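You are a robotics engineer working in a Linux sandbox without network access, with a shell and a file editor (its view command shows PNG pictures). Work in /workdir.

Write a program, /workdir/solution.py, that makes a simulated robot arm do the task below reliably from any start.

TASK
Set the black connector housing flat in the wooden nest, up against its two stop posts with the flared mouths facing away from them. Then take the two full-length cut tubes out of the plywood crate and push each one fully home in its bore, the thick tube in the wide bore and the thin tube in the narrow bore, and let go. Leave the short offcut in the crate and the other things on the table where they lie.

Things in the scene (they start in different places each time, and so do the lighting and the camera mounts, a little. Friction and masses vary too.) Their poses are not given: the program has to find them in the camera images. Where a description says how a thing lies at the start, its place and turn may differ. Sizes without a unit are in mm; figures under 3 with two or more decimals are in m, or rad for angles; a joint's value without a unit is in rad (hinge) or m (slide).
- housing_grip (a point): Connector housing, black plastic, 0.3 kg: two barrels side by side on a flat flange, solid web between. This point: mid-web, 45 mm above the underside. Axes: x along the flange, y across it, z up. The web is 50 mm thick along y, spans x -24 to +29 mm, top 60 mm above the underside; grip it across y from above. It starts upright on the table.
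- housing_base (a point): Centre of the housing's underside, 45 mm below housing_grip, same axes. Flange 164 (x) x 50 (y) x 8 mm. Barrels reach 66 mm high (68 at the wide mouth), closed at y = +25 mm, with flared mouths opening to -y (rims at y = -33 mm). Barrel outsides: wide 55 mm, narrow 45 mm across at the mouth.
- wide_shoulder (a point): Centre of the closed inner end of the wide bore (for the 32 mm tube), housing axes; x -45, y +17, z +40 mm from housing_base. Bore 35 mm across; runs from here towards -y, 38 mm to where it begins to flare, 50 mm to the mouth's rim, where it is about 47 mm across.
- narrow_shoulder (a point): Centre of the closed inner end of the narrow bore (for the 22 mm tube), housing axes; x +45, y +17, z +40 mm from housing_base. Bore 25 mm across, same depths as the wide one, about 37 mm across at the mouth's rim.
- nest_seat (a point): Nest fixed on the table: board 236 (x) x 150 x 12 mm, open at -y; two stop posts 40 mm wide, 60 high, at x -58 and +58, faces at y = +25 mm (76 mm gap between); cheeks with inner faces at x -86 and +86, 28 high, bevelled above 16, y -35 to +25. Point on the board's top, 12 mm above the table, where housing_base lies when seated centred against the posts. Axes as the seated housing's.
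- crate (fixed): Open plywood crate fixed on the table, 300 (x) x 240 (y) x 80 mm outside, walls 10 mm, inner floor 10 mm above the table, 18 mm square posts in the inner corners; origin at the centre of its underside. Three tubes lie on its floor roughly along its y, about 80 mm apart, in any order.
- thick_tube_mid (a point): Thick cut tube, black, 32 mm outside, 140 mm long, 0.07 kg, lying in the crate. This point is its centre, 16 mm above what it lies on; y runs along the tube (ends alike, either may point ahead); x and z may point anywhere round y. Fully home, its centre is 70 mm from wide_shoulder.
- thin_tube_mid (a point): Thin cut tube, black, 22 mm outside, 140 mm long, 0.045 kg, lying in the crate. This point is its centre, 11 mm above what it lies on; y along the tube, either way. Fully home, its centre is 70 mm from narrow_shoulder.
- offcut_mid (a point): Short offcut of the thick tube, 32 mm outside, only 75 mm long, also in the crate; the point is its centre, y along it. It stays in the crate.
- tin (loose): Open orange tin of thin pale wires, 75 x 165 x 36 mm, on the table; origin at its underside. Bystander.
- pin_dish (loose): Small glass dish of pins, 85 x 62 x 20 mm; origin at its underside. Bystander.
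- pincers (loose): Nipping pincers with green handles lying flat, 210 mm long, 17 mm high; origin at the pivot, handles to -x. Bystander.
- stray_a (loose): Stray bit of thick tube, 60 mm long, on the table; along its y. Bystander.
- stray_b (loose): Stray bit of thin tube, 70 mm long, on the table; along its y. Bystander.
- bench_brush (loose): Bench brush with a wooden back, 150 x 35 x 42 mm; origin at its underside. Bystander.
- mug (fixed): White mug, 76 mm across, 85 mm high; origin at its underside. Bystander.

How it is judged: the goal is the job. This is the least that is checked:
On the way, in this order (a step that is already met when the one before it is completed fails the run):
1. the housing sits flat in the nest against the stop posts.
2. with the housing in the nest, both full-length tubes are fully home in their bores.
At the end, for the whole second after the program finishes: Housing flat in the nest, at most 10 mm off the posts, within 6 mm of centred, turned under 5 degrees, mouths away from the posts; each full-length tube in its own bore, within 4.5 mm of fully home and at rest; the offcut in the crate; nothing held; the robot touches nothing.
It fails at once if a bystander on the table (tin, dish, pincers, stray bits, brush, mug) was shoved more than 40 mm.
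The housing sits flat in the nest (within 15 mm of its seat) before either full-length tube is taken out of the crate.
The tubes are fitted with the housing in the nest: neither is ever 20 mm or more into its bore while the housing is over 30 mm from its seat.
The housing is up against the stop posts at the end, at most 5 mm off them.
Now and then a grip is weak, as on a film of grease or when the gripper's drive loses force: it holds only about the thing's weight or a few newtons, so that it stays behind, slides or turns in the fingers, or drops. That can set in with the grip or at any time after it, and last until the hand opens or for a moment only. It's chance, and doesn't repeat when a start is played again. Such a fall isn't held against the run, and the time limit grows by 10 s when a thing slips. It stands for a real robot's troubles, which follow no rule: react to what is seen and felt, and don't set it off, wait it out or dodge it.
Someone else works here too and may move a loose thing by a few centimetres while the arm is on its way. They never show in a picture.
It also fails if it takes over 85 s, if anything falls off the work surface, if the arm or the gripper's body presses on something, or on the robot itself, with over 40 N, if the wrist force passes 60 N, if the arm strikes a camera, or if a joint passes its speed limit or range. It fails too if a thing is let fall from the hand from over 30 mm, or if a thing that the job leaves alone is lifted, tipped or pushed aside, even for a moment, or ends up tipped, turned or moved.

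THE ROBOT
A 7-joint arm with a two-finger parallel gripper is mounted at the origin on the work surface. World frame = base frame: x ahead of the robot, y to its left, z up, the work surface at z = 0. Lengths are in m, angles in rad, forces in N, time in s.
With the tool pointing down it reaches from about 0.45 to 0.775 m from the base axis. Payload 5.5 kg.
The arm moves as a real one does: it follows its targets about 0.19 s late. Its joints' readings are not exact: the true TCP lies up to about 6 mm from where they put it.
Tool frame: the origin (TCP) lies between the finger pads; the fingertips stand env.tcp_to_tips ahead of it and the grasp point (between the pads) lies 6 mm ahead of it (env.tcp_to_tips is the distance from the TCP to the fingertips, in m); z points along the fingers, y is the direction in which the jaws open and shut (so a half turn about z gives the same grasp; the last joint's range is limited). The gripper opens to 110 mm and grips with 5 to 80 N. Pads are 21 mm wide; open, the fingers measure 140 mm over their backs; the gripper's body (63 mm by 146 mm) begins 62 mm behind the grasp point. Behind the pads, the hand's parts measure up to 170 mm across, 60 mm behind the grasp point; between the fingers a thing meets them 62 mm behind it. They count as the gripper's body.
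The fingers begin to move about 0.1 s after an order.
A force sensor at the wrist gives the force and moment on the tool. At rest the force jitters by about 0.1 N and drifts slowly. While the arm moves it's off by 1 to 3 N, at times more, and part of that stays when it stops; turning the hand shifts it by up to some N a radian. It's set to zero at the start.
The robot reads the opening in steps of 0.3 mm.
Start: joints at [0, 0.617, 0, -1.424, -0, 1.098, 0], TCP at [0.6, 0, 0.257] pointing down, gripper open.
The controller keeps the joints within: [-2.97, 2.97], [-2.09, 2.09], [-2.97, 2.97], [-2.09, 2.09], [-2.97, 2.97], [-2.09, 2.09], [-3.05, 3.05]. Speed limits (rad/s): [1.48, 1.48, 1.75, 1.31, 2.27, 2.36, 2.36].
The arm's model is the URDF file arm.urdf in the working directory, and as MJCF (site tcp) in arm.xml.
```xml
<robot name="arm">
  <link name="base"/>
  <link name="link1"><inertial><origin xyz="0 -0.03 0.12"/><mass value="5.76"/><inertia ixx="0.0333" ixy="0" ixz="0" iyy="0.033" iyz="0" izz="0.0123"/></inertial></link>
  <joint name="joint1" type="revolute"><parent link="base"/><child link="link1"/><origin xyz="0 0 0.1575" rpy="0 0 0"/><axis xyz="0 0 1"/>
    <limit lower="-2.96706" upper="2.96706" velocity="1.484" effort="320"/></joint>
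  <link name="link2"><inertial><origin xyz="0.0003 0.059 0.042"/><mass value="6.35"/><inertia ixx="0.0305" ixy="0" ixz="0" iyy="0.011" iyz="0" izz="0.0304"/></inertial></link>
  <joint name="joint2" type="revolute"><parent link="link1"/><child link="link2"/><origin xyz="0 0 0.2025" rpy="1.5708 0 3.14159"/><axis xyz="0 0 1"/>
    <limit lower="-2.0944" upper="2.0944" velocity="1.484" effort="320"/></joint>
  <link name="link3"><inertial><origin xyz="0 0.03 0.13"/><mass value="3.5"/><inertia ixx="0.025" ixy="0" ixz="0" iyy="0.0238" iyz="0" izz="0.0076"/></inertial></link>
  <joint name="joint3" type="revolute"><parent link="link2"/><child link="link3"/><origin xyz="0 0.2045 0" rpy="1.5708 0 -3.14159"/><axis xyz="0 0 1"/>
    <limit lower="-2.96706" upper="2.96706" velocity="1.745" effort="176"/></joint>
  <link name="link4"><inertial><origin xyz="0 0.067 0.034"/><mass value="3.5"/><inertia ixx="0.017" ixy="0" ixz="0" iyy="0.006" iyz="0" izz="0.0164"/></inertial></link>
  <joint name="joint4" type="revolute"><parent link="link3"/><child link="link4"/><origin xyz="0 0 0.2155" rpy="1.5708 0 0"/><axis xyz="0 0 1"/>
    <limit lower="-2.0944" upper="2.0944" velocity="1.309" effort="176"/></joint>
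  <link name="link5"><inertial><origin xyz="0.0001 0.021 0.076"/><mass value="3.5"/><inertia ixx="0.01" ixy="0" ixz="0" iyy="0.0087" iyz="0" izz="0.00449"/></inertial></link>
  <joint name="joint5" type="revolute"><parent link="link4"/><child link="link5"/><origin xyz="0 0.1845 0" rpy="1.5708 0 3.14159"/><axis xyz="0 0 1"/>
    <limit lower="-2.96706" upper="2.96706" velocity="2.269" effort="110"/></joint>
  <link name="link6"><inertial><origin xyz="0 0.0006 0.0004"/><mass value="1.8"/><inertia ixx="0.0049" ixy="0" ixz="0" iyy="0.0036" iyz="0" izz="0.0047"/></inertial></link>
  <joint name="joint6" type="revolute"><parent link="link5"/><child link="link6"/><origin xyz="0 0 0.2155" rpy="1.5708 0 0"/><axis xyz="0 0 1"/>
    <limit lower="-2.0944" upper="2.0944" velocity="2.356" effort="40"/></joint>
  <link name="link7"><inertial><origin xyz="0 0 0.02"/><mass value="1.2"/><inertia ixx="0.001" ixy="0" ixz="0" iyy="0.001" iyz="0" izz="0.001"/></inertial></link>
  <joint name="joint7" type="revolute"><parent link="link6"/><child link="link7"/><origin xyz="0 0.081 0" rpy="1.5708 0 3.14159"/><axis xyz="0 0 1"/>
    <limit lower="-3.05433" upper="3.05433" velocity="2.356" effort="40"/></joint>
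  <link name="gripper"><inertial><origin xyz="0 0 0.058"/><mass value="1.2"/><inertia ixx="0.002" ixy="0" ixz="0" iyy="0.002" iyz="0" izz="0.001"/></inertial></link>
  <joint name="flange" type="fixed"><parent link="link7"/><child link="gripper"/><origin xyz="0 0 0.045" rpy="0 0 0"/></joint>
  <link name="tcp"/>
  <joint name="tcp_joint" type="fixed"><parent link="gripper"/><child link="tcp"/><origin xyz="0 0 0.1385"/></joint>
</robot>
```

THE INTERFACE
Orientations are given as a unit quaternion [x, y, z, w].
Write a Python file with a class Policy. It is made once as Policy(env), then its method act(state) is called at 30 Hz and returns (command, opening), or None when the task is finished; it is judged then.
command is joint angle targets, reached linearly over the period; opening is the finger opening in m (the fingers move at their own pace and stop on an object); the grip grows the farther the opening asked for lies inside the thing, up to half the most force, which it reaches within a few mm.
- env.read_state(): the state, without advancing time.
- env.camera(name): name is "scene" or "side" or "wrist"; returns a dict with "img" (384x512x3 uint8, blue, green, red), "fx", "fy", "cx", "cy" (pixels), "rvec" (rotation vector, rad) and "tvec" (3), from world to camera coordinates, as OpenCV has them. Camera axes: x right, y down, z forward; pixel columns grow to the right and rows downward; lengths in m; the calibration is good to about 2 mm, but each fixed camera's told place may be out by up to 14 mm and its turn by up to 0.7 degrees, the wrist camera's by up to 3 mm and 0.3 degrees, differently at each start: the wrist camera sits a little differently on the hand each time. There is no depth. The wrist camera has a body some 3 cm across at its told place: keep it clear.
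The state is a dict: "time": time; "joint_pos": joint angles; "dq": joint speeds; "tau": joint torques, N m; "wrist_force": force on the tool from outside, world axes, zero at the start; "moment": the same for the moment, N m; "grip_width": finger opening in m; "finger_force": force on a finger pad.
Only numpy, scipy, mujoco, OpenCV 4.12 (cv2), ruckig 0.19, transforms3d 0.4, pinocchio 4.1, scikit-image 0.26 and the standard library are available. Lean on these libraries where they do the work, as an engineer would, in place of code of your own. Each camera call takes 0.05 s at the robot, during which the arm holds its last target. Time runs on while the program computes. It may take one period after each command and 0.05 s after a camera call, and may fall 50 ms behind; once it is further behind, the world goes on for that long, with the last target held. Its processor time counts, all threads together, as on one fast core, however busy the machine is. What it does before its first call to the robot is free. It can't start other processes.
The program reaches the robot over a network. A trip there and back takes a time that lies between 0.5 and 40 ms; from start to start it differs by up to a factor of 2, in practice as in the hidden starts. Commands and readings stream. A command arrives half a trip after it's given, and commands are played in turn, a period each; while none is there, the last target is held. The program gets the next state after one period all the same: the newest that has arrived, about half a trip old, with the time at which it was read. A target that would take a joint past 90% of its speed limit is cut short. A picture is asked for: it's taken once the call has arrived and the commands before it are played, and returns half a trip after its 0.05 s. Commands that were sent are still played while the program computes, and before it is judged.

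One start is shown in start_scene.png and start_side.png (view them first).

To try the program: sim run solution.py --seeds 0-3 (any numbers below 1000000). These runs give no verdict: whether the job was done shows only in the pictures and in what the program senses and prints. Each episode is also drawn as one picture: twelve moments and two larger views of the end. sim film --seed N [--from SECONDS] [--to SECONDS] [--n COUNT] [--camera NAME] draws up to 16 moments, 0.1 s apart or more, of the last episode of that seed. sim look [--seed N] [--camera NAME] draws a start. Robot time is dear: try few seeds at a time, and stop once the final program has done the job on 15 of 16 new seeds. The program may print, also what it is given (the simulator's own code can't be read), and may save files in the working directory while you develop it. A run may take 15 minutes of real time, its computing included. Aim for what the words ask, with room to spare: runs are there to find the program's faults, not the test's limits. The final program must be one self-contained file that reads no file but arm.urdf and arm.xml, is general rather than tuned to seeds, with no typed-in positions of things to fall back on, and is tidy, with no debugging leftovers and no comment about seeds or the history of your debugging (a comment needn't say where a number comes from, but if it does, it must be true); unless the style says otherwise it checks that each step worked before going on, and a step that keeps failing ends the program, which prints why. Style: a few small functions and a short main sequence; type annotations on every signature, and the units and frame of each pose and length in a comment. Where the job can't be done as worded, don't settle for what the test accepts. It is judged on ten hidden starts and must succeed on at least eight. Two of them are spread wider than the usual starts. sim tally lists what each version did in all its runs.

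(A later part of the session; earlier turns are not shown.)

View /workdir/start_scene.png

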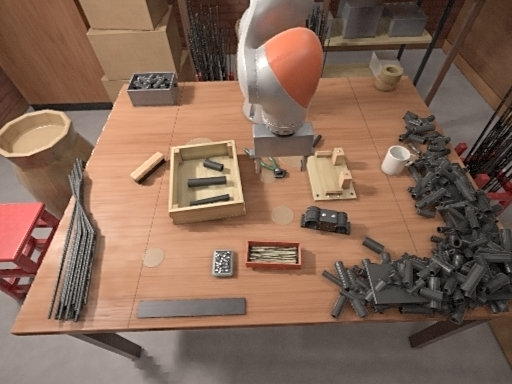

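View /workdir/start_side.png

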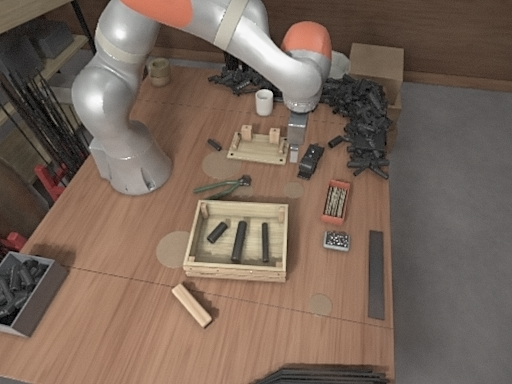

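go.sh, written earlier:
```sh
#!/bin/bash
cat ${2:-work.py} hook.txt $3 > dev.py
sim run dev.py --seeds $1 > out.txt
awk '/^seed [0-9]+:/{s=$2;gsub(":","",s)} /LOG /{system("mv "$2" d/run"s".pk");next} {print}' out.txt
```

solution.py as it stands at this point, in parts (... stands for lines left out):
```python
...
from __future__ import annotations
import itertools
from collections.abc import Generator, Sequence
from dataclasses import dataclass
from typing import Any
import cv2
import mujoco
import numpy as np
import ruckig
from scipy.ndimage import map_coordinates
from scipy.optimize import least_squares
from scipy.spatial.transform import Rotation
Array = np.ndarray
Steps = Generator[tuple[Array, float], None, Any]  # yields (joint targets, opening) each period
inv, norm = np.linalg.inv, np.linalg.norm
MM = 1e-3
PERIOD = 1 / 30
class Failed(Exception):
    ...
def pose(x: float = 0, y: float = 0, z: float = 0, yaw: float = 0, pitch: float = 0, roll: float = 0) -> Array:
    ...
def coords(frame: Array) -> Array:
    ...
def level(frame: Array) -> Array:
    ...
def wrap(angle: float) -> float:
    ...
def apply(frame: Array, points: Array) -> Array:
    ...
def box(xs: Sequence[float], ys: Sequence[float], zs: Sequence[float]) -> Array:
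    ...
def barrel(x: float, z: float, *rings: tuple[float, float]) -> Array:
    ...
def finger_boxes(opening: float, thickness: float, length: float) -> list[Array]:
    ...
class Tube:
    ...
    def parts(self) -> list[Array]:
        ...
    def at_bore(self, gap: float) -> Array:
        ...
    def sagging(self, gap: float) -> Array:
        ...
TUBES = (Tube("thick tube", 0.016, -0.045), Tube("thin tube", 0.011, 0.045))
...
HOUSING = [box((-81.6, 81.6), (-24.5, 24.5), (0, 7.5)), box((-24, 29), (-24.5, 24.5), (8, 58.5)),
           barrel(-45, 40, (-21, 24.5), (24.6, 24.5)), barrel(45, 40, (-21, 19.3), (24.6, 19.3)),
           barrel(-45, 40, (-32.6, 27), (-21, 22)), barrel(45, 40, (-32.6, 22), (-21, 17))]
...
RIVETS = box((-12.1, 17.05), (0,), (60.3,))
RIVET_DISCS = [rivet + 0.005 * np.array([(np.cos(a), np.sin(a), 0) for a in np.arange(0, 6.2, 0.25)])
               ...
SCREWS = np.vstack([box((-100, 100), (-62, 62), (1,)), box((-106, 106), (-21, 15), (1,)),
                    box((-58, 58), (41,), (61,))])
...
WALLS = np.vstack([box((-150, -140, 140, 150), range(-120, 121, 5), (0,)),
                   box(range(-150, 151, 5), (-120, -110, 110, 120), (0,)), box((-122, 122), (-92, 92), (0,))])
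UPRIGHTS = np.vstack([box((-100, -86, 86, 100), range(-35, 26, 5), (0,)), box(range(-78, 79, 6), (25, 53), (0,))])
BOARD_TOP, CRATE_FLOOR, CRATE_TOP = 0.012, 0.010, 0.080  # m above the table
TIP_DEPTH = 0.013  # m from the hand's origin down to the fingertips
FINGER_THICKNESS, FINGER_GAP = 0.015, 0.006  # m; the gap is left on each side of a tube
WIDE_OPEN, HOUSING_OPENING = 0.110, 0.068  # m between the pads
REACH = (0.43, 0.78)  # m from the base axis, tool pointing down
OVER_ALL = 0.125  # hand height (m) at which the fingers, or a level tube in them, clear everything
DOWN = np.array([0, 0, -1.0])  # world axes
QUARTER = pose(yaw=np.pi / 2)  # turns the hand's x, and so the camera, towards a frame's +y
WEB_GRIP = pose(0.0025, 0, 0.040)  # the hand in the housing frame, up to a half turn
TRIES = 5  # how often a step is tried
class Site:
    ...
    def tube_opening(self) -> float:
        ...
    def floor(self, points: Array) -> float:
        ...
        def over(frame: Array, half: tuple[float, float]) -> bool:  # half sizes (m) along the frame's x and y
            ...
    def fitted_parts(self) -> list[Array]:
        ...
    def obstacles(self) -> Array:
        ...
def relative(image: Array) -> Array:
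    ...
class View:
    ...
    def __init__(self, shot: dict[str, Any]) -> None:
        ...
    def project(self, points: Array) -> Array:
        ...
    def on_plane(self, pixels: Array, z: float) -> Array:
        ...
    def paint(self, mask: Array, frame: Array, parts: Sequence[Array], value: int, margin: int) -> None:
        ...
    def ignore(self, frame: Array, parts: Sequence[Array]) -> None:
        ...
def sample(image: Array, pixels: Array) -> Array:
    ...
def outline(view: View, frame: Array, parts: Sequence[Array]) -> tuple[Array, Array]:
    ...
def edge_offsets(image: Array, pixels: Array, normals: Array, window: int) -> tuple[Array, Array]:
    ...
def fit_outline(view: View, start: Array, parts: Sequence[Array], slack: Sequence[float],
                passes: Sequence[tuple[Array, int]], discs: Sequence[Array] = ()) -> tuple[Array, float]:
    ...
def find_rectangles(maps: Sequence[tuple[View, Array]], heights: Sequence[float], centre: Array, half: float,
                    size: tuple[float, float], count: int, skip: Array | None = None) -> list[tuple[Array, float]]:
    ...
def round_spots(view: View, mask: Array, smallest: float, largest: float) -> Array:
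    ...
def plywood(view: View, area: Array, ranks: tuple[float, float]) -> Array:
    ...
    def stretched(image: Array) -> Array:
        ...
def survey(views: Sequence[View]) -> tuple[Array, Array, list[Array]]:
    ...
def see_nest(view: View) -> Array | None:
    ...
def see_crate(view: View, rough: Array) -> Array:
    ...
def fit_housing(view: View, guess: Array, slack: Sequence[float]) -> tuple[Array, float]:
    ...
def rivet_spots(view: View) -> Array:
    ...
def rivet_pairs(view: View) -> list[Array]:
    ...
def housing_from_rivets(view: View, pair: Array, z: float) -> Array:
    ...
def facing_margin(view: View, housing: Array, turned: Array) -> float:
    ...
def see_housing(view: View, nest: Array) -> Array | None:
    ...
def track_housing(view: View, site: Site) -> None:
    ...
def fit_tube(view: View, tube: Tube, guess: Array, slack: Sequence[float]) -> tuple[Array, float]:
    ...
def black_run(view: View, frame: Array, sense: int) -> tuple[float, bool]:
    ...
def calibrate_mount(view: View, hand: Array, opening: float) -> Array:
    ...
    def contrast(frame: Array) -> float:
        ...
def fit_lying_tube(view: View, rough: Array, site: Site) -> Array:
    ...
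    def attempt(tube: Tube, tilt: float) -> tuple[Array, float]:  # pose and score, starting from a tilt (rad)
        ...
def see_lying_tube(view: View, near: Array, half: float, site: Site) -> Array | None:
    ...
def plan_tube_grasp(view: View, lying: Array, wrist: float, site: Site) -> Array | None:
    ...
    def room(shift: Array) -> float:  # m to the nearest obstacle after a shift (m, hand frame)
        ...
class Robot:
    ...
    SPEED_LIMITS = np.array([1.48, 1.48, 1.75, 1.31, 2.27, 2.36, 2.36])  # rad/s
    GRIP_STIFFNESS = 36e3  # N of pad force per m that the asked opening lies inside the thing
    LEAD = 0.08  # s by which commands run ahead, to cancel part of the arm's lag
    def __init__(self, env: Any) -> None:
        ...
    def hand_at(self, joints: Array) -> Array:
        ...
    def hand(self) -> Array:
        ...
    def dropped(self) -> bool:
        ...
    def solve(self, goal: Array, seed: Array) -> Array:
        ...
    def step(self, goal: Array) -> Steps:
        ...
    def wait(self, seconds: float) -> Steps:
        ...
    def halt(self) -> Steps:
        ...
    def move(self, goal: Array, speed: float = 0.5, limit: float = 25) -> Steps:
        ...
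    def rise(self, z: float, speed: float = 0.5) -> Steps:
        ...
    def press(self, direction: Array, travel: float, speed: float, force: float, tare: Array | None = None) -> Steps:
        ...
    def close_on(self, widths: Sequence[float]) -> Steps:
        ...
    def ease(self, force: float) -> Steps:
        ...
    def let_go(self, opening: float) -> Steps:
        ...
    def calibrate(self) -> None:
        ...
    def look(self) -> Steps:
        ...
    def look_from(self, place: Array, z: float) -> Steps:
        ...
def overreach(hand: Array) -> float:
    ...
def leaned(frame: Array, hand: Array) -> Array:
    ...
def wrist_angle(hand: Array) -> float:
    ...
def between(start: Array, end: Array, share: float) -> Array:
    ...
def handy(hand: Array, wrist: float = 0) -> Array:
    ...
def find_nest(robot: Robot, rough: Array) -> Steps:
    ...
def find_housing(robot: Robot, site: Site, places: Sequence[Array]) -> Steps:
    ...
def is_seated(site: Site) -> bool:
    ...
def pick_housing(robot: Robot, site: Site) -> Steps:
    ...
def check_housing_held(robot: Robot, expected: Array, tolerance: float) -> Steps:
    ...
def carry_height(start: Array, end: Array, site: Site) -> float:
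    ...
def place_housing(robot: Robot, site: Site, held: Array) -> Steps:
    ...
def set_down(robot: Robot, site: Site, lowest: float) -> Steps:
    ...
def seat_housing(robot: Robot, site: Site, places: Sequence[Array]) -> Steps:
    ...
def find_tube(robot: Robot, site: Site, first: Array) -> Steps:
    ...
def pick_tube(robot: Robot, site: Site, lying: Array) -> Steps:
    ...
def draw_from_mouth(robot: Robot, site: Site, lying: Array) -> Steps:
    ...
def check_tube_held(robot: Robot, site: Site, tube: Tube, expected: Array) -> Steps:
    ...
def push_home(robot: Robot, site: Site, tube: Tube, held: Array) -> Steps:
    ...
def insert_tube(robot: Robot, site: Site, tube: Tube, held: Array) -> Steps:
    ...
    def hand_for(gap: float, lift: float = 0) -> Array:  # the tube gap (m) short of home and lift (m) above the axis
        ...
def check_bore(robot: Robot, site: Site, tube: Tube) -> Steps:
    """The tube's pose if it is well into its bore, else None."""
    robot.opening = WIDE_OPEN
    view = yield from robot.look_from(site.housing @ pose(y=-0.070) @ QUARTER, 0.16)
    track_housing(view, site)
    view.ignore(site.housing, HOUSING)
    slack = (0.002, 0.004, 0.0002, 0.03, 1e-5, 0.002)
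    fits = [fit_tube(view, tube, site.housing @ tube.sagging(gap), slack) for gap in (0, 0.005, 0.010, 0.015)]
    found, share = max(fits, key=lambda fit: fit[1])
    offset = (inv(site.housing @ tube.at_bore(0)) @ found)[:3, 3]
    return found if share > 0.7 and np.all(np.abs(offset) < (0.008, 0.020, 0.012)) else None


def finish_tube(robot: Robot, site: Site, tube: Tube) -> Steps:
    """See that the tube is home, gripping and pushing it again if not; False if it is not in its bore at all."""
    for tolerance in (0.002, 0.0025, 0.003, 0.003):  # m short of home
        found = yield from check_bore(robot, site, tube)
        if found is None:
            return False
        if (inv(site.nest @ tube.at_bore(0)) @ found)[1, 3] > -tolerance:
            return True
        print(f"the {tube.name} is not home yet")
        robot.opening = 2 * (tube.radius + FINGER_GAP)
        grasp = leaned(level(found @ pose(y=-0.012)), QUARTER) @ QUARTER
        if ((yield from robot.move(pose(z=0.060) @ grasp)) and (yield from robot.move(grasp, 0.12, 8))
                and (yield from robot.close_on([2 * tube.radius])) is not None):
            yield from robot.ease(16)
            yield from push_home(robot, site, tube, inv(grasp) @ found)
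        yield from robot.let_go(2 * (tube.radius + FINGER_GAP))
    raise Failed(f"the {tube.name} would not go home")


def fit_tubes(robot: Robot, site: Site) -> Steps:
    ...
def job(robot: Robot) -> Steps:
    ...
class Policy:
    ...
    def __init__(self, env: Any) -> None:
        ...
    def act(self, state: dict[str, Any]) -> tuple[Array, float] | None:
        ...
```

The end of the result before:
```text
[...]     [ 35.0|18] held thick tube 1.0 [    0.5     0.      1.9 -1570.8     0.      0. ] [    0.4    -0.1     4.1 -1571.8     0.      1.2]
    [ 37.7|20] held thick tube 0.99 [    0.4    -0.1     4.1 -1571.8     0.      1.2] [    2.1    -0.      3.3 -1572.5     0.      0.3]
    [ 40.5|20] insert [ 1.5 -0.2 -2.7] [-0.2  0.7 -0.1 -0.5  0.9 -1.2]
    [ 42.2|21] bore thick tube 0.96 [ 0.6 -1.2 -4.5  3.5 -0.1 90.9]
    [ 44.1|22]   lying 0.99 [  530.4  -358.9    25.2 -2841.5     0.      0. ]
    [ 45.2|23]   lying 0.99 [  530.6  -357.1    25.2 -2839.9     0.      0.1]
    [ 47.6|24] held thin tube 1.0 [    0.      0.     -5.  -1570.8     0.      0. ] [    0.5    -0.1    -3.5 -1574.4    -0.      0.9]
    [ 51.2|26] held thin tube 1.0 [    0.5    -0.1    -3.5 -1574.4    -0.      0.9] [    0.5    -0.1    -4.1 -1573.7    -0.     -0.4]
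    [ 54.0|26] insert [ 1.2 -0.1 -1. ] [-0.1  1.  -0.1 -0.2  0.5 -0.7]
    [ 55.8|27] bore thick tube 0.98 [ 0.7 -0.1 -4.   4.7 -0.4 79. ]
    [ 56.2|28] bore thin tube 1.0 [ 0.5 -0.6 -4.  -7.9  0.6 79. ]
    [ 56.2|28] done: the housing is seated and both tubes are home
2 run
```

```bash
cd /workdir && cat dv.py | head -40; python dv.py 33 15 19; sim film --seed 33 --from 26 --to 58 --n 12 --camera side
```

```text
from work import *
import pickle,sys
np.set_printoptions(precision=1,suppress=True,linewidth=200)
def load(s): return pickle.load(open(f'd/run{s}.pk','rb'))
def view(L,i):
    d=L['views'][i];v=View(d['shot']);v.camera=d['camera'];v.clear=d['clear'].copy();v.img=d['shot']['img'].copy();return v
def draw(v,T,parts,col=(0,255,0)):
    p,n=outline(v,T,parts)
    for u in v.project(apply(T,p)): v.img[int(round(u[1])),int(round(u[0]))]=col
def sheet(ims,n=4,f='m.png'):
    ims=list(ims);ims+=[ims[0]*0]*(-len(ims)%n)
    cv2.imwrite(f,np.vstack([np.hstack(ims[i:i+n]) for i in range(0,len(ims),n)]))
def trace(s,a,b):
    T=np.array(load(s)['trace'])
    for r in T[(T[:,0]>a)&(T[:,0]<b)]: print(f'{r[0]:.2f}',r[1:4]*1000,(r[4:7]-r[1:4])*1000,r[7:10],f'{r[10]*1000:.1f} {r[11]:.1f}')
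if __name__=='__main__':
    L=load(sys.argv[1]);ims=[]
    for i in (range(len(L['views'])) if len(sys.argv)<3 else range(int(sys.argv[2]),min(len(L['views']),int(sys.argv[3])))):
        v=view(L,i);cv2.putText(v.img,f"{i} t={L['views'][i]['t']:.1f}",(5,20),0,.6,(255,255,255),2);ims.append(v.img)
    sheet(ims)
picture: /workdir/pics/part_4_33.png
```

View /workdir/m.png

View /workdir/pics/part_4_33.png

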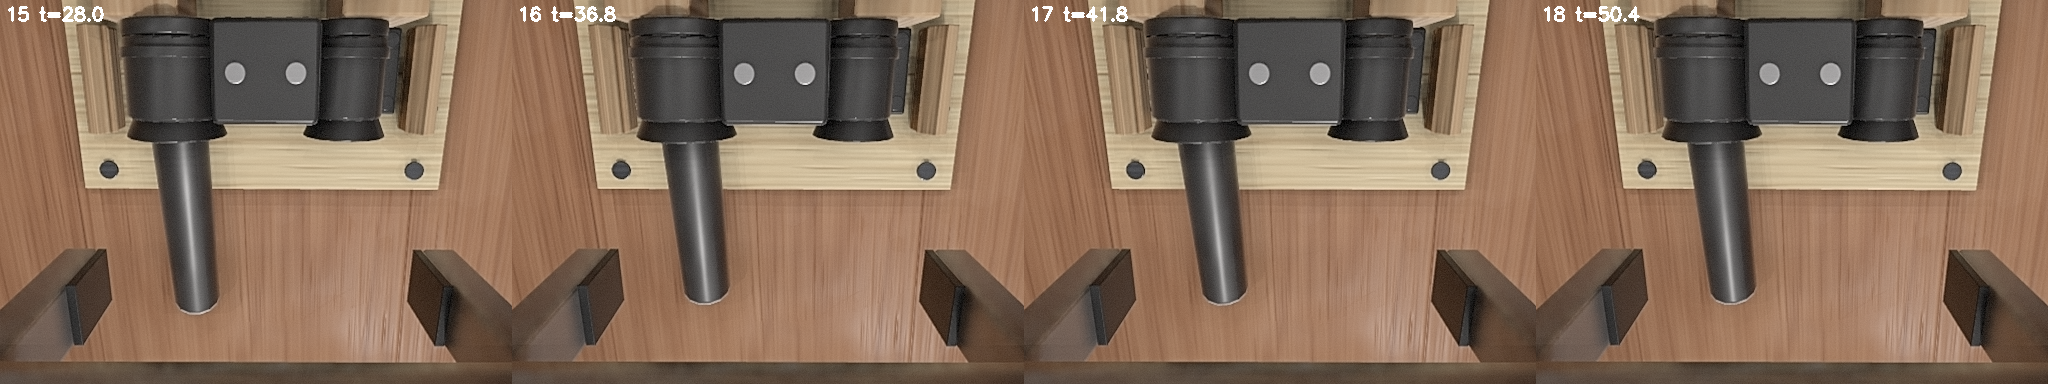

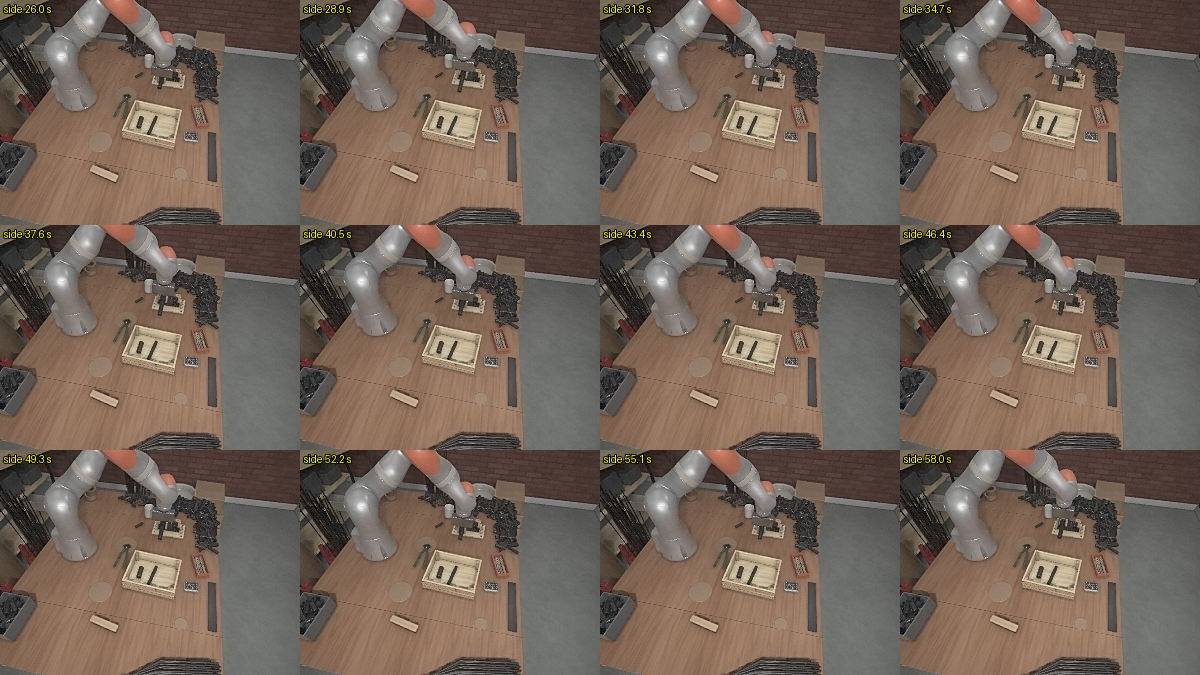

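```bash
cd /workdir && cat > edit4.py <<'EOF'
s = open('work.py').read()
def rep(a, b):
    global s
    assert s.count(a) == 1, (s.count(a), a)
    s = s.replace(a, b)
rep('''    """The tube's pose if it is well into its bore, else None."""''', '''    """The tube's pose if it is well into its bore; None if it is not, or hangs steeply out of it."""''')
rep('''    fits = [fit_tube(view, tube, site.housing @ tube.sagging(gap), slack) for gap in (0, 0.005, 0.010, 0.015)]
''', '''    gaps = (0, 0.005, 0.010, 0.015, 0.019, 0.023, 0.026)
    fits = [fit_tube(view, tube, site.housing @ tube.sagging(gap), slack) for gap in gaps]
    print("  gaps", *[(round(f[1], 2), round(1000 * (inv(site.nest @ tube.at_bore(0)) @ f[0])[1, 3])) for f in fits])  #D
''')
rep('''        grasp = leaned(level(found @ pose(y=-0.012)), QUARTER) @ QUARTER
''', '''        grasp = leaned(found @ pose(y=-0.012), QUARTER) @ QUARTER
        gap = -(inv(site.housing @ tube.at_bore(0)) @ found)[1, 3]
''')
rep('''            yield from push_home(robot, site, tube, inv(grasp) @ found)
''', '''            yield from robot.move(leaned(site.housing @ tube.at_bore(gap + 0.012), QUARTER) @ QUARTER, 0.05, 12)
            yield from push_home(robot, site, tube, inv(grasp) @ found)
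''')
open('work.py', 'w').write(s)
EOF
python edit4.py; python - <<'EOF'
from dv import *
L=load(33);crate,nest,housing=L['site']
for i in (15,16,18):
    v=view(L,i);t=TUBES[0]
    print([(round(s,2),round(1000*(inv(nest@t.at_bore(0))@f)[1,3])) for f,s in [fit_tube(v,t,housing@t.sagging(g),(0.002, 0.004, 0.0002, 0.03, 1e-5, 0.002)) for g in (0, 0.005, 0.010, 0.015, 0.019, 0.023, 0.026)]])
import glob
for sd in (30,31,32,34,35,36,37,38):
    L=load(sd);crate,nest,housing=L['site']
    for i,t in ((-2,0),(-1,1),(-2,1),(-1,0)):
        v=view(L,i);t=TUBES[t]
        print(sd,i,[(round(s,2),round(1000*(inv(nest@t.at_bore(0))@f)[1,3])) for f,s in [fit_tube(v,t,housing@t.sagging(g),(0.002, 0.004, 0.0002, 0.03, 1e-5, 0.002)) for g in (0, 0.005, 0.010, 0.015, 0.019, 0.023, 0.026)]])
EOF
```

```text
[(0.62, -1), (0.6, -7), (0.6, -11), (0.67, -18), (0.8, -21), (0.99, -25), (0.98, -30)]
[(0.59, -1), (0.75, -11), (0.71, -12), (0.81, -14), (0.96, -16), (1.0, -19), (1.0, -23)]
[(0.64, -2), (0.76, -10), (0.81, -12), (0.9, -14), (1.0, -16), (1.0, -19), (1.0, -24)]
30 -2 [(1.0, -1), (1.0, -1), (0.8, -10), (0.78, -15), (0.79, -20), (0.71, -23), (0.63, -26)]
30 -1 [(1.0, -1), (1.0, -2), (0.85, -11), (0.82, -16), (0.81, -20), (0.83, -24), (0.71, -27)]
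30 -2 [(1.0, -1), (1.0, -2), (0.85, -11), (0.84, -16), (0.83, -20), (0.83, -24), (0.74, -27)]
30 -1 [(1.0, -1), (1.0, -1), (0.81, -9), (0.77, -16), (0.77, -19), (0.71, -24), (0.63, -27)]
31 -2 [(0.99, 0), (0.99, -1), (0.78, -10), (0.76, -15), (0.75, -19), (0.75, -23), (0.59, -26)]
31 -1 [(0.99, 0), (0.99, -1), (0.81, -11), (0.8, -15), (0.8, -20), (0.8, -23), (0.67, -27)]
31 -2 [(1.0, 0), (1.0, -1), (0.81, -11), (0.8, -15), (0.8, -20), (0.81, -24), (0.69, -26)]
31 -1 [(0.98, 0), (0.98, 0), (0.78, -10), (0.76, -15), (0.75, -19), (0.75, -23), (0.59, -26)]
32 -2 [(1.0, -1), (1.0, -1), (1.0, -3), (0.76, -15), (0.76, -19), (0.66, -23), (0.58, -26)]
32 -1 [(1.0, -1), (1.0, -2), (0.84, -10), (0.82, -15), (0.8, -19), (0.79, -23), (0.81, -26)]
32 -2 [(1.0, -1), (1.0, -2), (0.85, -10), (0.8, -15), (0.81, -19), (0.82, -23), (0.81, -26)]
32 -1 [(1.0, 0), (1.0, -1), (1.0, -2), (0.76, -15), (0.75, -20), (0.65, -23), (0.59, -26)]
34 -2 [(1.0, 0), (1.0, -1), (0.8, -10), (0.78, -15), (0.77, -19), (0.71, -23), (0.58, -26)]
34 -1 [(1.0, -1), (1.0, -2), (0.87, -10), (0.86, -15), (0.85, -19), (0.86, -23), (0.86, -26)]
34 -2 [(1.0, -1), (1.0, -1), (0.86, -10), (0.85, -15), (0.85, -19), (0.86, -23), (0.87, -27)]
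34 -1 [(1.0, 0), (1.0, -1), (0.79, -10), (0.77, -15), (0.76, -19), (0.7, -23), (0.57, -26)]
35 -2 [(1.0, 0), (1.0, -1), (0.78, -10), (0.75, -15), (0.76, -19), (0.67, -23), (0.57, -26)]
35 -1 [(1.0, -1), (1.0, -2), (0.83, -10), (0.8, -15), (0.8, -20), (0.8, -23), (0.63, -26)]
35 -2 [(1.0, -1), (1.0, -2), (0.83, -10), (0.8, -16), (0.8, -20), (0.8, -23), (0.63, -26)]
35 -1 [(1.0, 0), (1.0, -1), (1.0, -2), (0.76, -16), (0.76, -19), (0.67, -23), (0.58, -26)]
36 -2 [(1.0, 0), (1.0, -1), (0.81, -11), (0.79, -16), (0.78, -20), (0.69, -23), (0.59, -27)]
36 -1 [(1.0, 0), (1.0, -1), (0.82, -11), (0.8, -15), (0.79, -20), (0.79, -24), (0.61, -27)]
36 -2 [(1.0, 0), (1.0, -2), (0.84, -10), (0.8, -16), (0.79, -20), (0.79, -24), (0.59, -26)]
36 -1 [(1.0, 0), (1.0, -1), (0.82, -11), (0.81, -16), (0.78, -20), (0.73, -24), (0.6, -26)]
37 -2 [(1.0, 0), (1.0, -1), (0.82, -10), (0.8, -15), (0.81, -20), (0.77, -24), (0.63, -27)]
37 -1 [(1.0, -1), (1.0, -2), (0.86, -10), (0.84, -16), (0.84, -20), (0.84, -23), (0.86, -27)]
37 -2 [(1.0, -1), (1.0, -2), (0.86, -10), (0.83, -16), (0.83, -20), (0.84, -23), (0.86, -27)]
37 -1 [(1.0, 0), (1.0, -1), (0.82, -10), (0.81, -15), (0.79, -19), (0.76, -23), (0.63, -27)]
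38 -2 [(0.98, 0), (0.98, -1), (0.78, -10), (0.78, -15), (0.78, -19), (0.73, -23), (0.63, -27)]
38 -1 [(1.0, -1), (1.0, -2), (0.84, -10), (0.84, -16), (0.83, -20), (0.82, -24), (0.82, -26)]
38 -2 [(1.0, -1), (1.0, -2), (0.84, -10), (0.83, -16), (0.83, -20), (0.82, -24), (0.82, -26)]
38 -1 [(0.95, 0), (0.96, -1), (0.78, -10), (0.77, -15), (0.78, -19), (0.74, -23), (0.62, -26)]
```

```bash
cd /workdir && cat > inj4.txt <<'EOF'

# fault injection: open the fingers when a tube is this many mm short of home (first push of each tube)
_PLAN={0:[26,14],1:[20,24],2:[11,19]}
_S={'k':0,'plan':None,'cur':None,'done':set()}
_PH=push_home
def push_home(robot,site,tube,held):
    if tube not in _S['done']: _S['cur']=(tube,held);_S['done'].add(tube)
    yield from _PH(robot,site,tube,held)
    _S['cur']=None
_A2=Policy.act
def _act2(s,st):
    r=_A2(s,st);R=s.robot
    if r is None: return r
    if _S['plan'] is None:
        for k in _PLAN:
            try: _os.close(_os.open(f'd/lock{k}',_os.O_CREAT|_os.O_EXCL));_S['plan']=list(_PLAN[k]);break
            except FileExistsError: pass
        print('PLAN',_S['plan'])
    if _S['cur'] and _S['plan']:
        tube,held=_S['cur'];gap=-(inv(R.site.nest@tube.at_bore(0))@R.hand@held)[1,3]*1000
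        if gap<_S['plan'][0]+2:
            print('INJECT',gap);_S['plan'].pop(0);_S['k']=9;_S['w']=2*tube.radius+.004;_S['cur']=None
    if _S['k']>0: _S['k']-=1;return r[0],_S['w']
    return r
Policy.act=_act2
EOF
rm -f d/lock* && ./go.sh 39-41 work.py inj4.txt | grep -vE "cand|hfit|drawn|survey|carry|printed|crate |nest \[|touch|posts|room|tracked|held" | cut -c1-150
```

```text
seed 39: ran (59.43 s, 0.17 s of it while the program computed)
  peaks (forces smoothed over 0.04 s; joint_speed as a share of its limit): {'wrist_N': 26.98, 'joint_speed': 0.7}
    [  0.0|2] PLAN [11, 19]
    [  4.8|6] housing [  557.3   -35.9     3.4 -2977.1     0.      0. ]
    [ 16.4|9] seat [-0.  -0.3 -0.   0.3  0.   0. ]
    [ 18.1|10]   lying 0.98 0.2 [ 571.1 -232.4   29.5 3018.6    0.     0.1]
    [ 19.1|11]   lying 1.0 0.28 [ 571.1 -231.5   29.5 3018.7    0.    -0. ]
    [ 27.0|14] INJECT 12.5995490332807
    [ 27.2|14] insert None [-0. -9. -0.  0. 80.  0.]
    [ 28.9|15]   gaps (0.78, -1) (0.89, -10) (0.92, -12) (0.99, -13) (1.0, -16) (0.99, -19) (0.99, -24)
    [ 28.9|15] bore thick tube 1.0 [  0.1 -15.6  -9.   -2.7   0.4 158. ]
    [ 28.9|15] the thick tube is not home yet
    [ 32.9|15] insert [ 0.4  0.  -1.7] [ -0.    0.5  -0.   -0.  -39.9  -0.1]
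    [ 34.7|16]   gaps (0.95, -1) (1.0, -2) (0.8, -10) (0.79, -16) (0.77, -20) (0.76, -23) (0.7, -26)
    [ 34.7|16] bore thick tube 1.0 [ 0.4 -2.1 -4.6  2.4 -0.1 91. ]
    [ 36.3|17]   lying 0.98 [ 645.4 -252.5   24.4 3104.1    0.     0. ]
    [ 37.4|18]   lying 0.98 [ 645.2 -250.6   24.5 3105.1   -0.    -0. ]
    [ 45.0|21] INJECT 20.247032049852344
    [ 45.1|21] insert None [ -0. -17.  -0.   0.  -0.   0.]
    [ 46.9|22]   gaps (0.95, -1) (1.0, -2) (0.8, -10) (0.79, -15) (0.76, -20) (0.72, -24) (0.66, -26)
    [ 46.9|22] bore thick tube 1.0 [ 0.4 -1.8 -4.5  1.4 -0.2 91. ]
    [ 47.2|23]   gaps (0.74, -1) (0.81, -9) (0.84, -11) (0.89, -13) (1.0, -15) (1.0, -19) (1.0, -23)
    [ 47.2|23] bore thin tube 1.0 [ -0.7 -15.3  -8.9 -21.6   3.3 157.9]
    [ 47.2|23] the thin tube is not home yet
    [ 51.1|23] insert None [-0.   4.3  0.   0.  -0.   0. ]
    [ 52.9|24]   gaps (1.0, -4) (1.0, -5) (1.0, -6) (0.84, -15) (0.82, -20) (0.82, -24) (0.69, -27)
    [ 52.9|24] bore thin tube 1.0 [ 0.5 -4.  -4.3 -4.5  0.3 78.9]
    [ 52.9|24] the thin tube is not home yet
    [ 56.3|24] insert [0.3 0.  1.6] [-0.   2.  -0.  -0.1  0.2 -0.2]
    [ 58.1|25]   gaps (1.0, -1) (1.0, -2) (0.84, -10) (0.81, -16) (0.82, -20) (0.83, -23) (0.65, -27)
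    [ 58.1|25] bore thin tube 1.0 [  0.2  -1.1  -4.1 -11.2   0.9  78.9]
    [ 58.1|25] done: the housing is seated and both tubes are home
seed 40: ran (65.12 s, 0.25 s of it while the program computed)
  peaks (forces smoothed over 0.04 s; joint_speed as a share of its limit): {'wrist_N': 22.49, 'joint_speed': 0.7}
    [  0.0|2] PLAN [26, 14]
    [  6.3|6] housing [  600.4    89.9     4.4 -2089.8     0.      0. ]
    [ 17.3|9] seat [-0.4 -0.2  0.  -2.4  0.   0. ]
    [ 19.4|10]   lying 1.0 0.46 [ 433.5 -333.3   30.4 2979.7    0.    -0. ]
    [ 20.4|11]   lying 1.0 0.53 [ 433.6 -332.5   30.3 2981.3   -0.    -0. ]
    [ 28.2|14] INJECT 27.261417730977296
    [ 28.4|14] insert None [ -0. -24.  -0.   0.  -0.  -0.]
    [ 30.2|15]   gaps (0.58, -2) (0.52, -6) (0.64, -15) (0.63, -17) (0.64, -19) (0.79, -22) (0.92, -27)
    [ 30.2|15] bore thick tube 0.92 [  0.  -27.1 -16.2  -0.   -0.1 250. ]
    [ 31.2|16]   lying 0.49 0.73 0.45 0.43 0.44 0.36 0.94 0.94 -0.23 0.52 [ 552.5  240.4   38.1 3082.1   11.7 -359.4]
    [ 32.3|17]   lying 0.48 0.69 0.43 0.43 0.43 0.48 0.94 0.89 0.65 0.65 [ 552.2  239.3   34.4 3087.7   14.1 -313.3]
    [ 42.8|21] insert [ 0.9 -0.  -2.5] [-0.1  1.  -0.2 -0.3  0.7 -1.2]
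    [ 44.5|22]   gaps (1.0, -1) (1.0, -2) (1.0, -3) (0.78, -15) (0.77, -19) (0.74, -23) (0.54, -26)
    [ 44.5|22] bore thick tube 1.0 [ 0.1 -1.1 -4.1  0.1 -0.  79. ]
    [ 46.5|23]   lying 1.0 [ 369.5 -313.5   25.4 2914.7   -0.     0. ]
    [ 47.6|24]   lying 1.0 [ 369.  -313.2   25.4 2920.6    0.    -0. ]
    [ 55.9|27] INJECT 15.83597688256373
    [ 56.0|27] insert None [ -0. -13.   0.   0.  -0.   0.]
    [ 57.8|28]   gaps (1.0, -1) (1.0, -2) (1.0, -3) (0.78, -15) (0.77, -19) (0.64, -23) (0.53, -26)
    [ 57.8|28] bore thick tube 1.0 [ 0.2 -0.8 -4.1  1.7 -0.1 79. ]
    [ 58.2|29]   gaps (0.62, -2) (0.65, -6) (0.87, -12) (1.0, -15) (1.0, -17) (1.0, -21) (1.0, -25)
    [ 58.2|29] bore thin tube 1.0 [ -0.8 -14.6  -7.6 -15.6   2.1 130.5]
    [ 58.2|29] the thin tube is not home yet
    [ 61.9|29] insert None [-0.   3.6  0.   0.  -0.   0. ]
    [ 63.8|30]   gaps (1.0, -1) (1.0, -2) (0.88, -10) (0.87, -15) (0.86, -19) (0.88, -23) (0.88, -25)
    [ 63.8|30] bore thin tube 1.0 [ 0.2 -1.1 -4.1 -1.6  0.1 79. ]
    [ 63.8|30] done: the housing is seated and both tubes are home
seed 41: ran (74.22 s, 0.32 s of it while the program computed)
  peaks (forces smoothed over 0.04 s; joint_speed as a share of its limit): {'wrist_N': 25.22, 'joint_speed': 0.7}; upsets: ['housing was moved 15 mm 
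    [  0.0|2] PLAN [20, 24]
    [  7.2|6] housing [ 531.6  -28.5    4.4 2092.9    0.     0. ]
    [ 19.0|9] seat [ 0.3 -0.2  0.  -2.6  0.   0. ]
    [ 20.8|10]   lying 0.98 0.47 [  542.8  -272.6    30.4 -3034.3    -0.      0. ]
    [ 21.9|11]   lying 1.0 0.25 [  542.3  -270.6    30.4 -3033.      0.      0. ]
    [ 29.6|14] INJECT 21.314622220533693
    [ 29.7|14] insert None [ -0. -18.  -0.   0.  -0.   0.]
    [ 31.5|15]   gaps (0.47, -2) (0.53, -9) (0.49, -10) (0.54, -12) (0.56, -13) (0.8, -17) (0.9, -21)
    [ 31.5|15] bore thick tube 0.9 [  1.  -21.  -14.6   9.1  -1.6 250.1]
    [ 32.5|16]   lying 0.48 0.84 0.18 0.43 0.43 0.45 0.94 0.94 -0.07 0.49 [ 519.8  174.9   42.1 3079.3   10.5 -350.4]
    [ 33.6|17]   lying 0.44 0.66 0.46 0.38 0.41 0.42 0.93 0.88 0.7 0.55 [ 519.1  174.3   38.4 3080.2   10.9 -322.3]
    [ 43.6|20] insert [ 0.8 -0.  -2.7] [-0.1  1.2 -0.1 -0.1  0.3 -0.4]
    [ 45.4|21]   gaps (1.0, -1) (1.0, -2) (1.0, -3) (0.82, -15) (0.81, -19) (0.73, -23) (0.65, -27)
    [ 45.4|21] bore thick tube 1.0 [ 1.  -1.2 -4.1  7.1 -0.4 78.9]
    [ 47.1|22]   lying 0.99 [  385.6  -287.3    25.4 -2985.1    -0.      0. ]
    [ 48.2|23]   lying 1.0 [  384.7  -287.2    25.4 -2981.4    -0.     -0.1]
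    [ 55.9|26] INJECT 25.79781640187276
    [ 56.0|26] insert None [ -0. -23.  -0.   0.  -0.   0.]
    [ 57.8|27]   gaps (1.0, -1) (1.0, -2) (1.0, -3) (0.83, -15) (0.85, -19) (0.75, -23) (0.66, -26)
    [ 57.8|27] bore thick tube 1.0 [ 1.  -1.1 -4.1  6.9 -0.4 78.9]
    [ 58.2|28]   gaps (0.53, 0) (0.65, -9) (0.65, -11) (0.66, -12) (0.71, -17) (0.85, -22) (0.94, -22)
    [ 58.2|28] bore thin tube 0.94 [  0.2 -21.9 -14.9 -13.8   4.1 250.1]
    [ 59.2|29]   lying 0.88 0.94 0.94 0.88 0.58 [ 609.7  167.7   41.1 3084.1   12.6 -365.3]
    [ 60.2|30]   lying 0.7 0.94 0.94 0.67 0.6 [ 609.   172.1   40.4 3086.7   13.7 -304.4]
    [ 70.7|34] insert [ 0.7 -0.   1.1] [-0.1  1.  -0.  -0.1  0.3 -0.5]
    [ 72.5|35]   gaps (1.0, -1) (1.0, -2) (1.0, -3) (0.85, -15) (0.83, -20) (0.73, -23) (0.66, -27)
    [ 72.5|35] bore thick tube 1.0 [ 1.  -1.1 -4.1  6.7 -0.5 78.9]
    [ 72.8|36]   gaps (1.0, -1) (1.0, -2) (0.84, -10) (0.82, -15) (0.8, -19) (0.77, -23) (0.64, -26)
    [ 72.8|36] bore thin tube 1.0 [ 1.5 -1.  -4.1 -3.8  0.4 78.9]
    [ 72.8|36] done: the housing is seated and both tubes are home
3 run
```

```bash
cd /workdir && grep -v '#D$' work.py > solution.py && awk 'length>120' solution.py; grep -n "print\|#D\|seed" solution.py; sim run solution.py --seeds 100-103 | cut -c1-260
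```

```text
514:    footprint = np.array([0.0105, site.tube_opening / 2 + FINGER_THICKNESS])  # half sizes, hand frame
517:        return np.min(np.max(np.abs(points - shift)[:, :2] - footprint, axis=1))
525:    tips = apply(grasp, box((-1e3, 1e3), (-1e3, 0, 1e3), (0,)) * np.r_[footprint + 0.003, 0] - (0, 0, TIP_DEPTH))
568:    def solve(self, goal: Array, seed: Array) -> Array:
569:        """Joints near seed that put the hand at goal, or as near as they can; joint 3 stays put."""
570:        joints, jacobian = seed.copy(), np.zeros((6, 7))
606:            print("a pose is out of reach")
793:    footprint = box(range(-86, 87, 12), (-33, 33), (0,))  # hand frame
794:    swept = np.vstack([apply(between(start, end, share), footprint) for share in np.linspace(0, 1, 20)])
841:            print("the housing was missed or has slipped")
880:        print("no room for the fingers beside a tube")
990:        print(f"the {tube.name} is not home yet")
1009:            print("a tube was missed or has slipped")
1033:    print("done: the housing is seated and both tubes are home")
1048:            print(f"giving up: {reason}")
seed 100: ran (47.23 s, 0.18 s of it while the program computed)
  peaks (forces smoothed over 0.04 s; joint_speed as a share of its limit): {'wrist_N': 23.03, 'joint_speed': 0.7}
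  printed:
    done: the housing is seated and both tubes are home
seed 101: ran (46.95 s, 0.18 s of it while the program computed)
  peaks (forces smoothed over 0.04 s; joint_speed as a share of its limit): {'wrist_N': 23.62, 'joint_speed': 0.7}
  printed:
    done: the housing is seated and both tubes are home
seed 102: ran (51.89 s, 0.26 s of it while the program computed)
  peaks (forces smoothed over 0.04 s; joint_speed as a share of its limit): {'wrist_N': 24.89, 'joint_speed': 0.7}; upsets: ['housing was moved 26 mm at 0.7 s']
  printed:
    the housing was missed or has slipped
    done: the housing is seated and both tubes are home
seed 103: ran (56.02 s, 0.23 s of it while the program computed)
  peaks (forces smoothed over 0.04 s; joint_speed as a share of its limit): {'wrist_N': 23.93, 'joint_speed': 0.7}; upsets: ['housing was moved 18 mm at 0.7 s']
  printed:
    the housing was missed or has slipped
    done: the housing is seated and both tubes are home
seed 100 drawn, picture: /workdir/pics/film_82_100.png
seed 101 drawn, picture: /workdir/pics/film_82_101.png
seed 102 drawn, picture: /workdir/pics/film_82_102.png
seed 103 drawn, picture: /workdir/pics/film_82_103.png
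4 run
```

View /workdir/pics/film_82_102.png

View /workdir/pics/film_82_103.png

```bash
cd /workdir && sim tally | tail -8 | cut -c1-400
```

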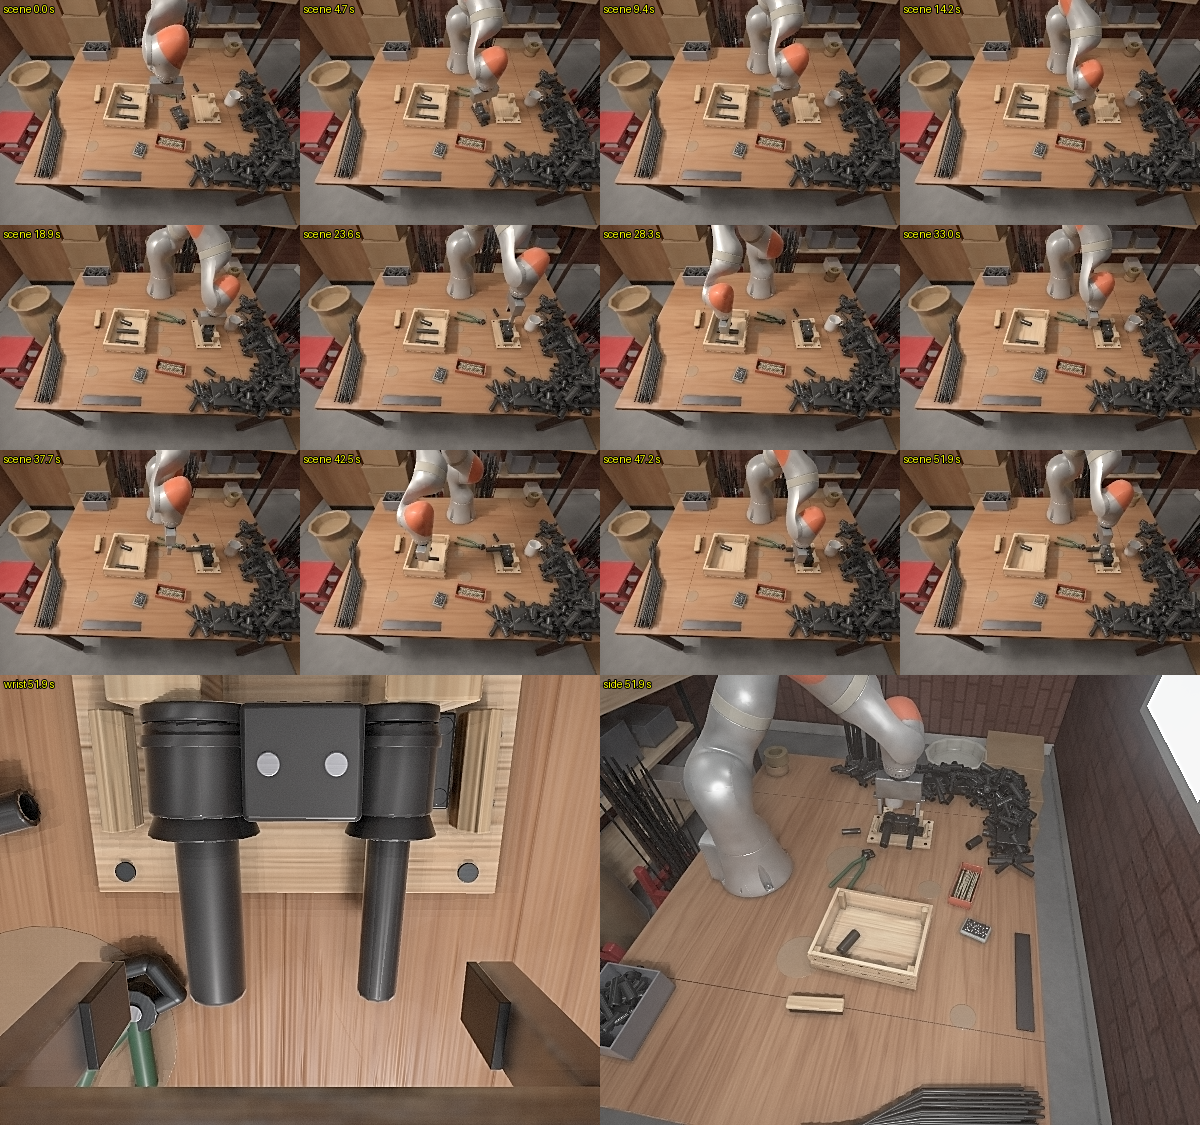

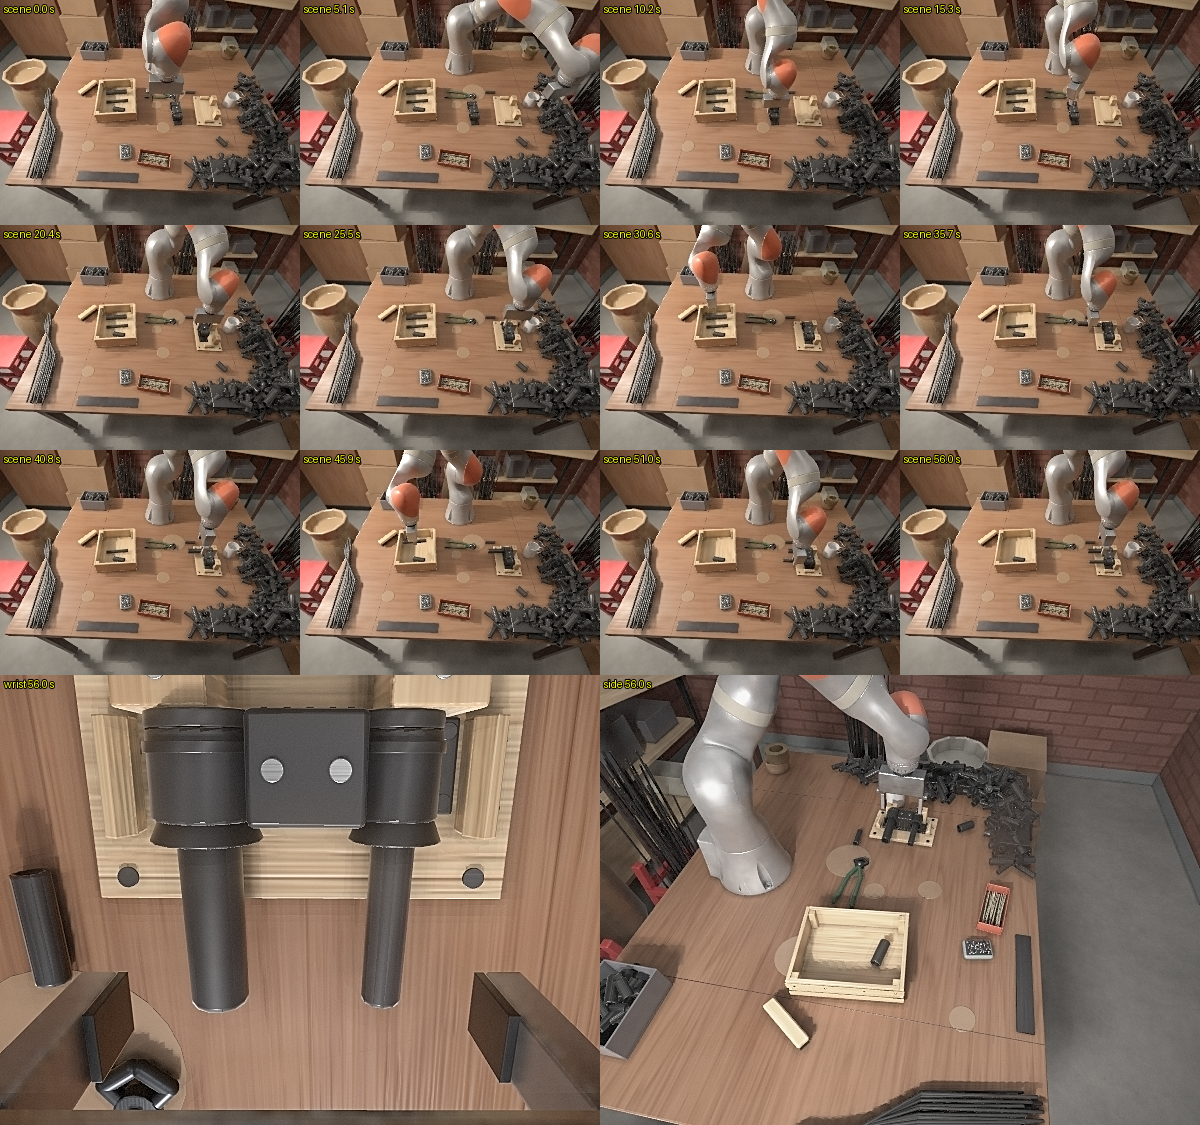

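```text
version 8, dev.py: 8 runs, on seeds 6-13; peak wrist force 26 N, highest fall 1 mm, largest shift of a thing to be left alone 0 mm
version 9, dev.py: 8 runs, on seeds 14-21; peak wrist force 72 N, highest fall 78 mm, largest shift of a thing to be left alone 0 mm
version 10, dev.py: 4 runs, on seeds 22-25; peak wrist force 26 N, highest fall 13 mm, largest shift of a thing to be left alone 0 mm
version 11, dev.py: 4 runs, on seeds 26-29; peak wrist force 27 N, highest fall 4 mm, largest shift of a thing to be left alone 0 mm
version 12, dev.py: 8 runs, on seeds 30-37; peak wrist force 60 N, highest fall 82 mm, largest shift of a thing to be left alone 0 mm
version 13, dev.py: 2 runs, on seeds 33,38; peak wrist force 26 N, highest fall 9 mm, largest shift of a thing to be left alone 0 mm
version 14, dev.py: 3 runs, on seeds 39-41; peak wrist force 27 N, highest fall 7 mm, largest shift of a thing to be left alone 0 mm
version 15, solution.py as it stands: 4 runs, on seeds 100-103; peak wrist force 25 N, highest fall 1 mm, largest shift of a thing to be left alone 0 mm
```

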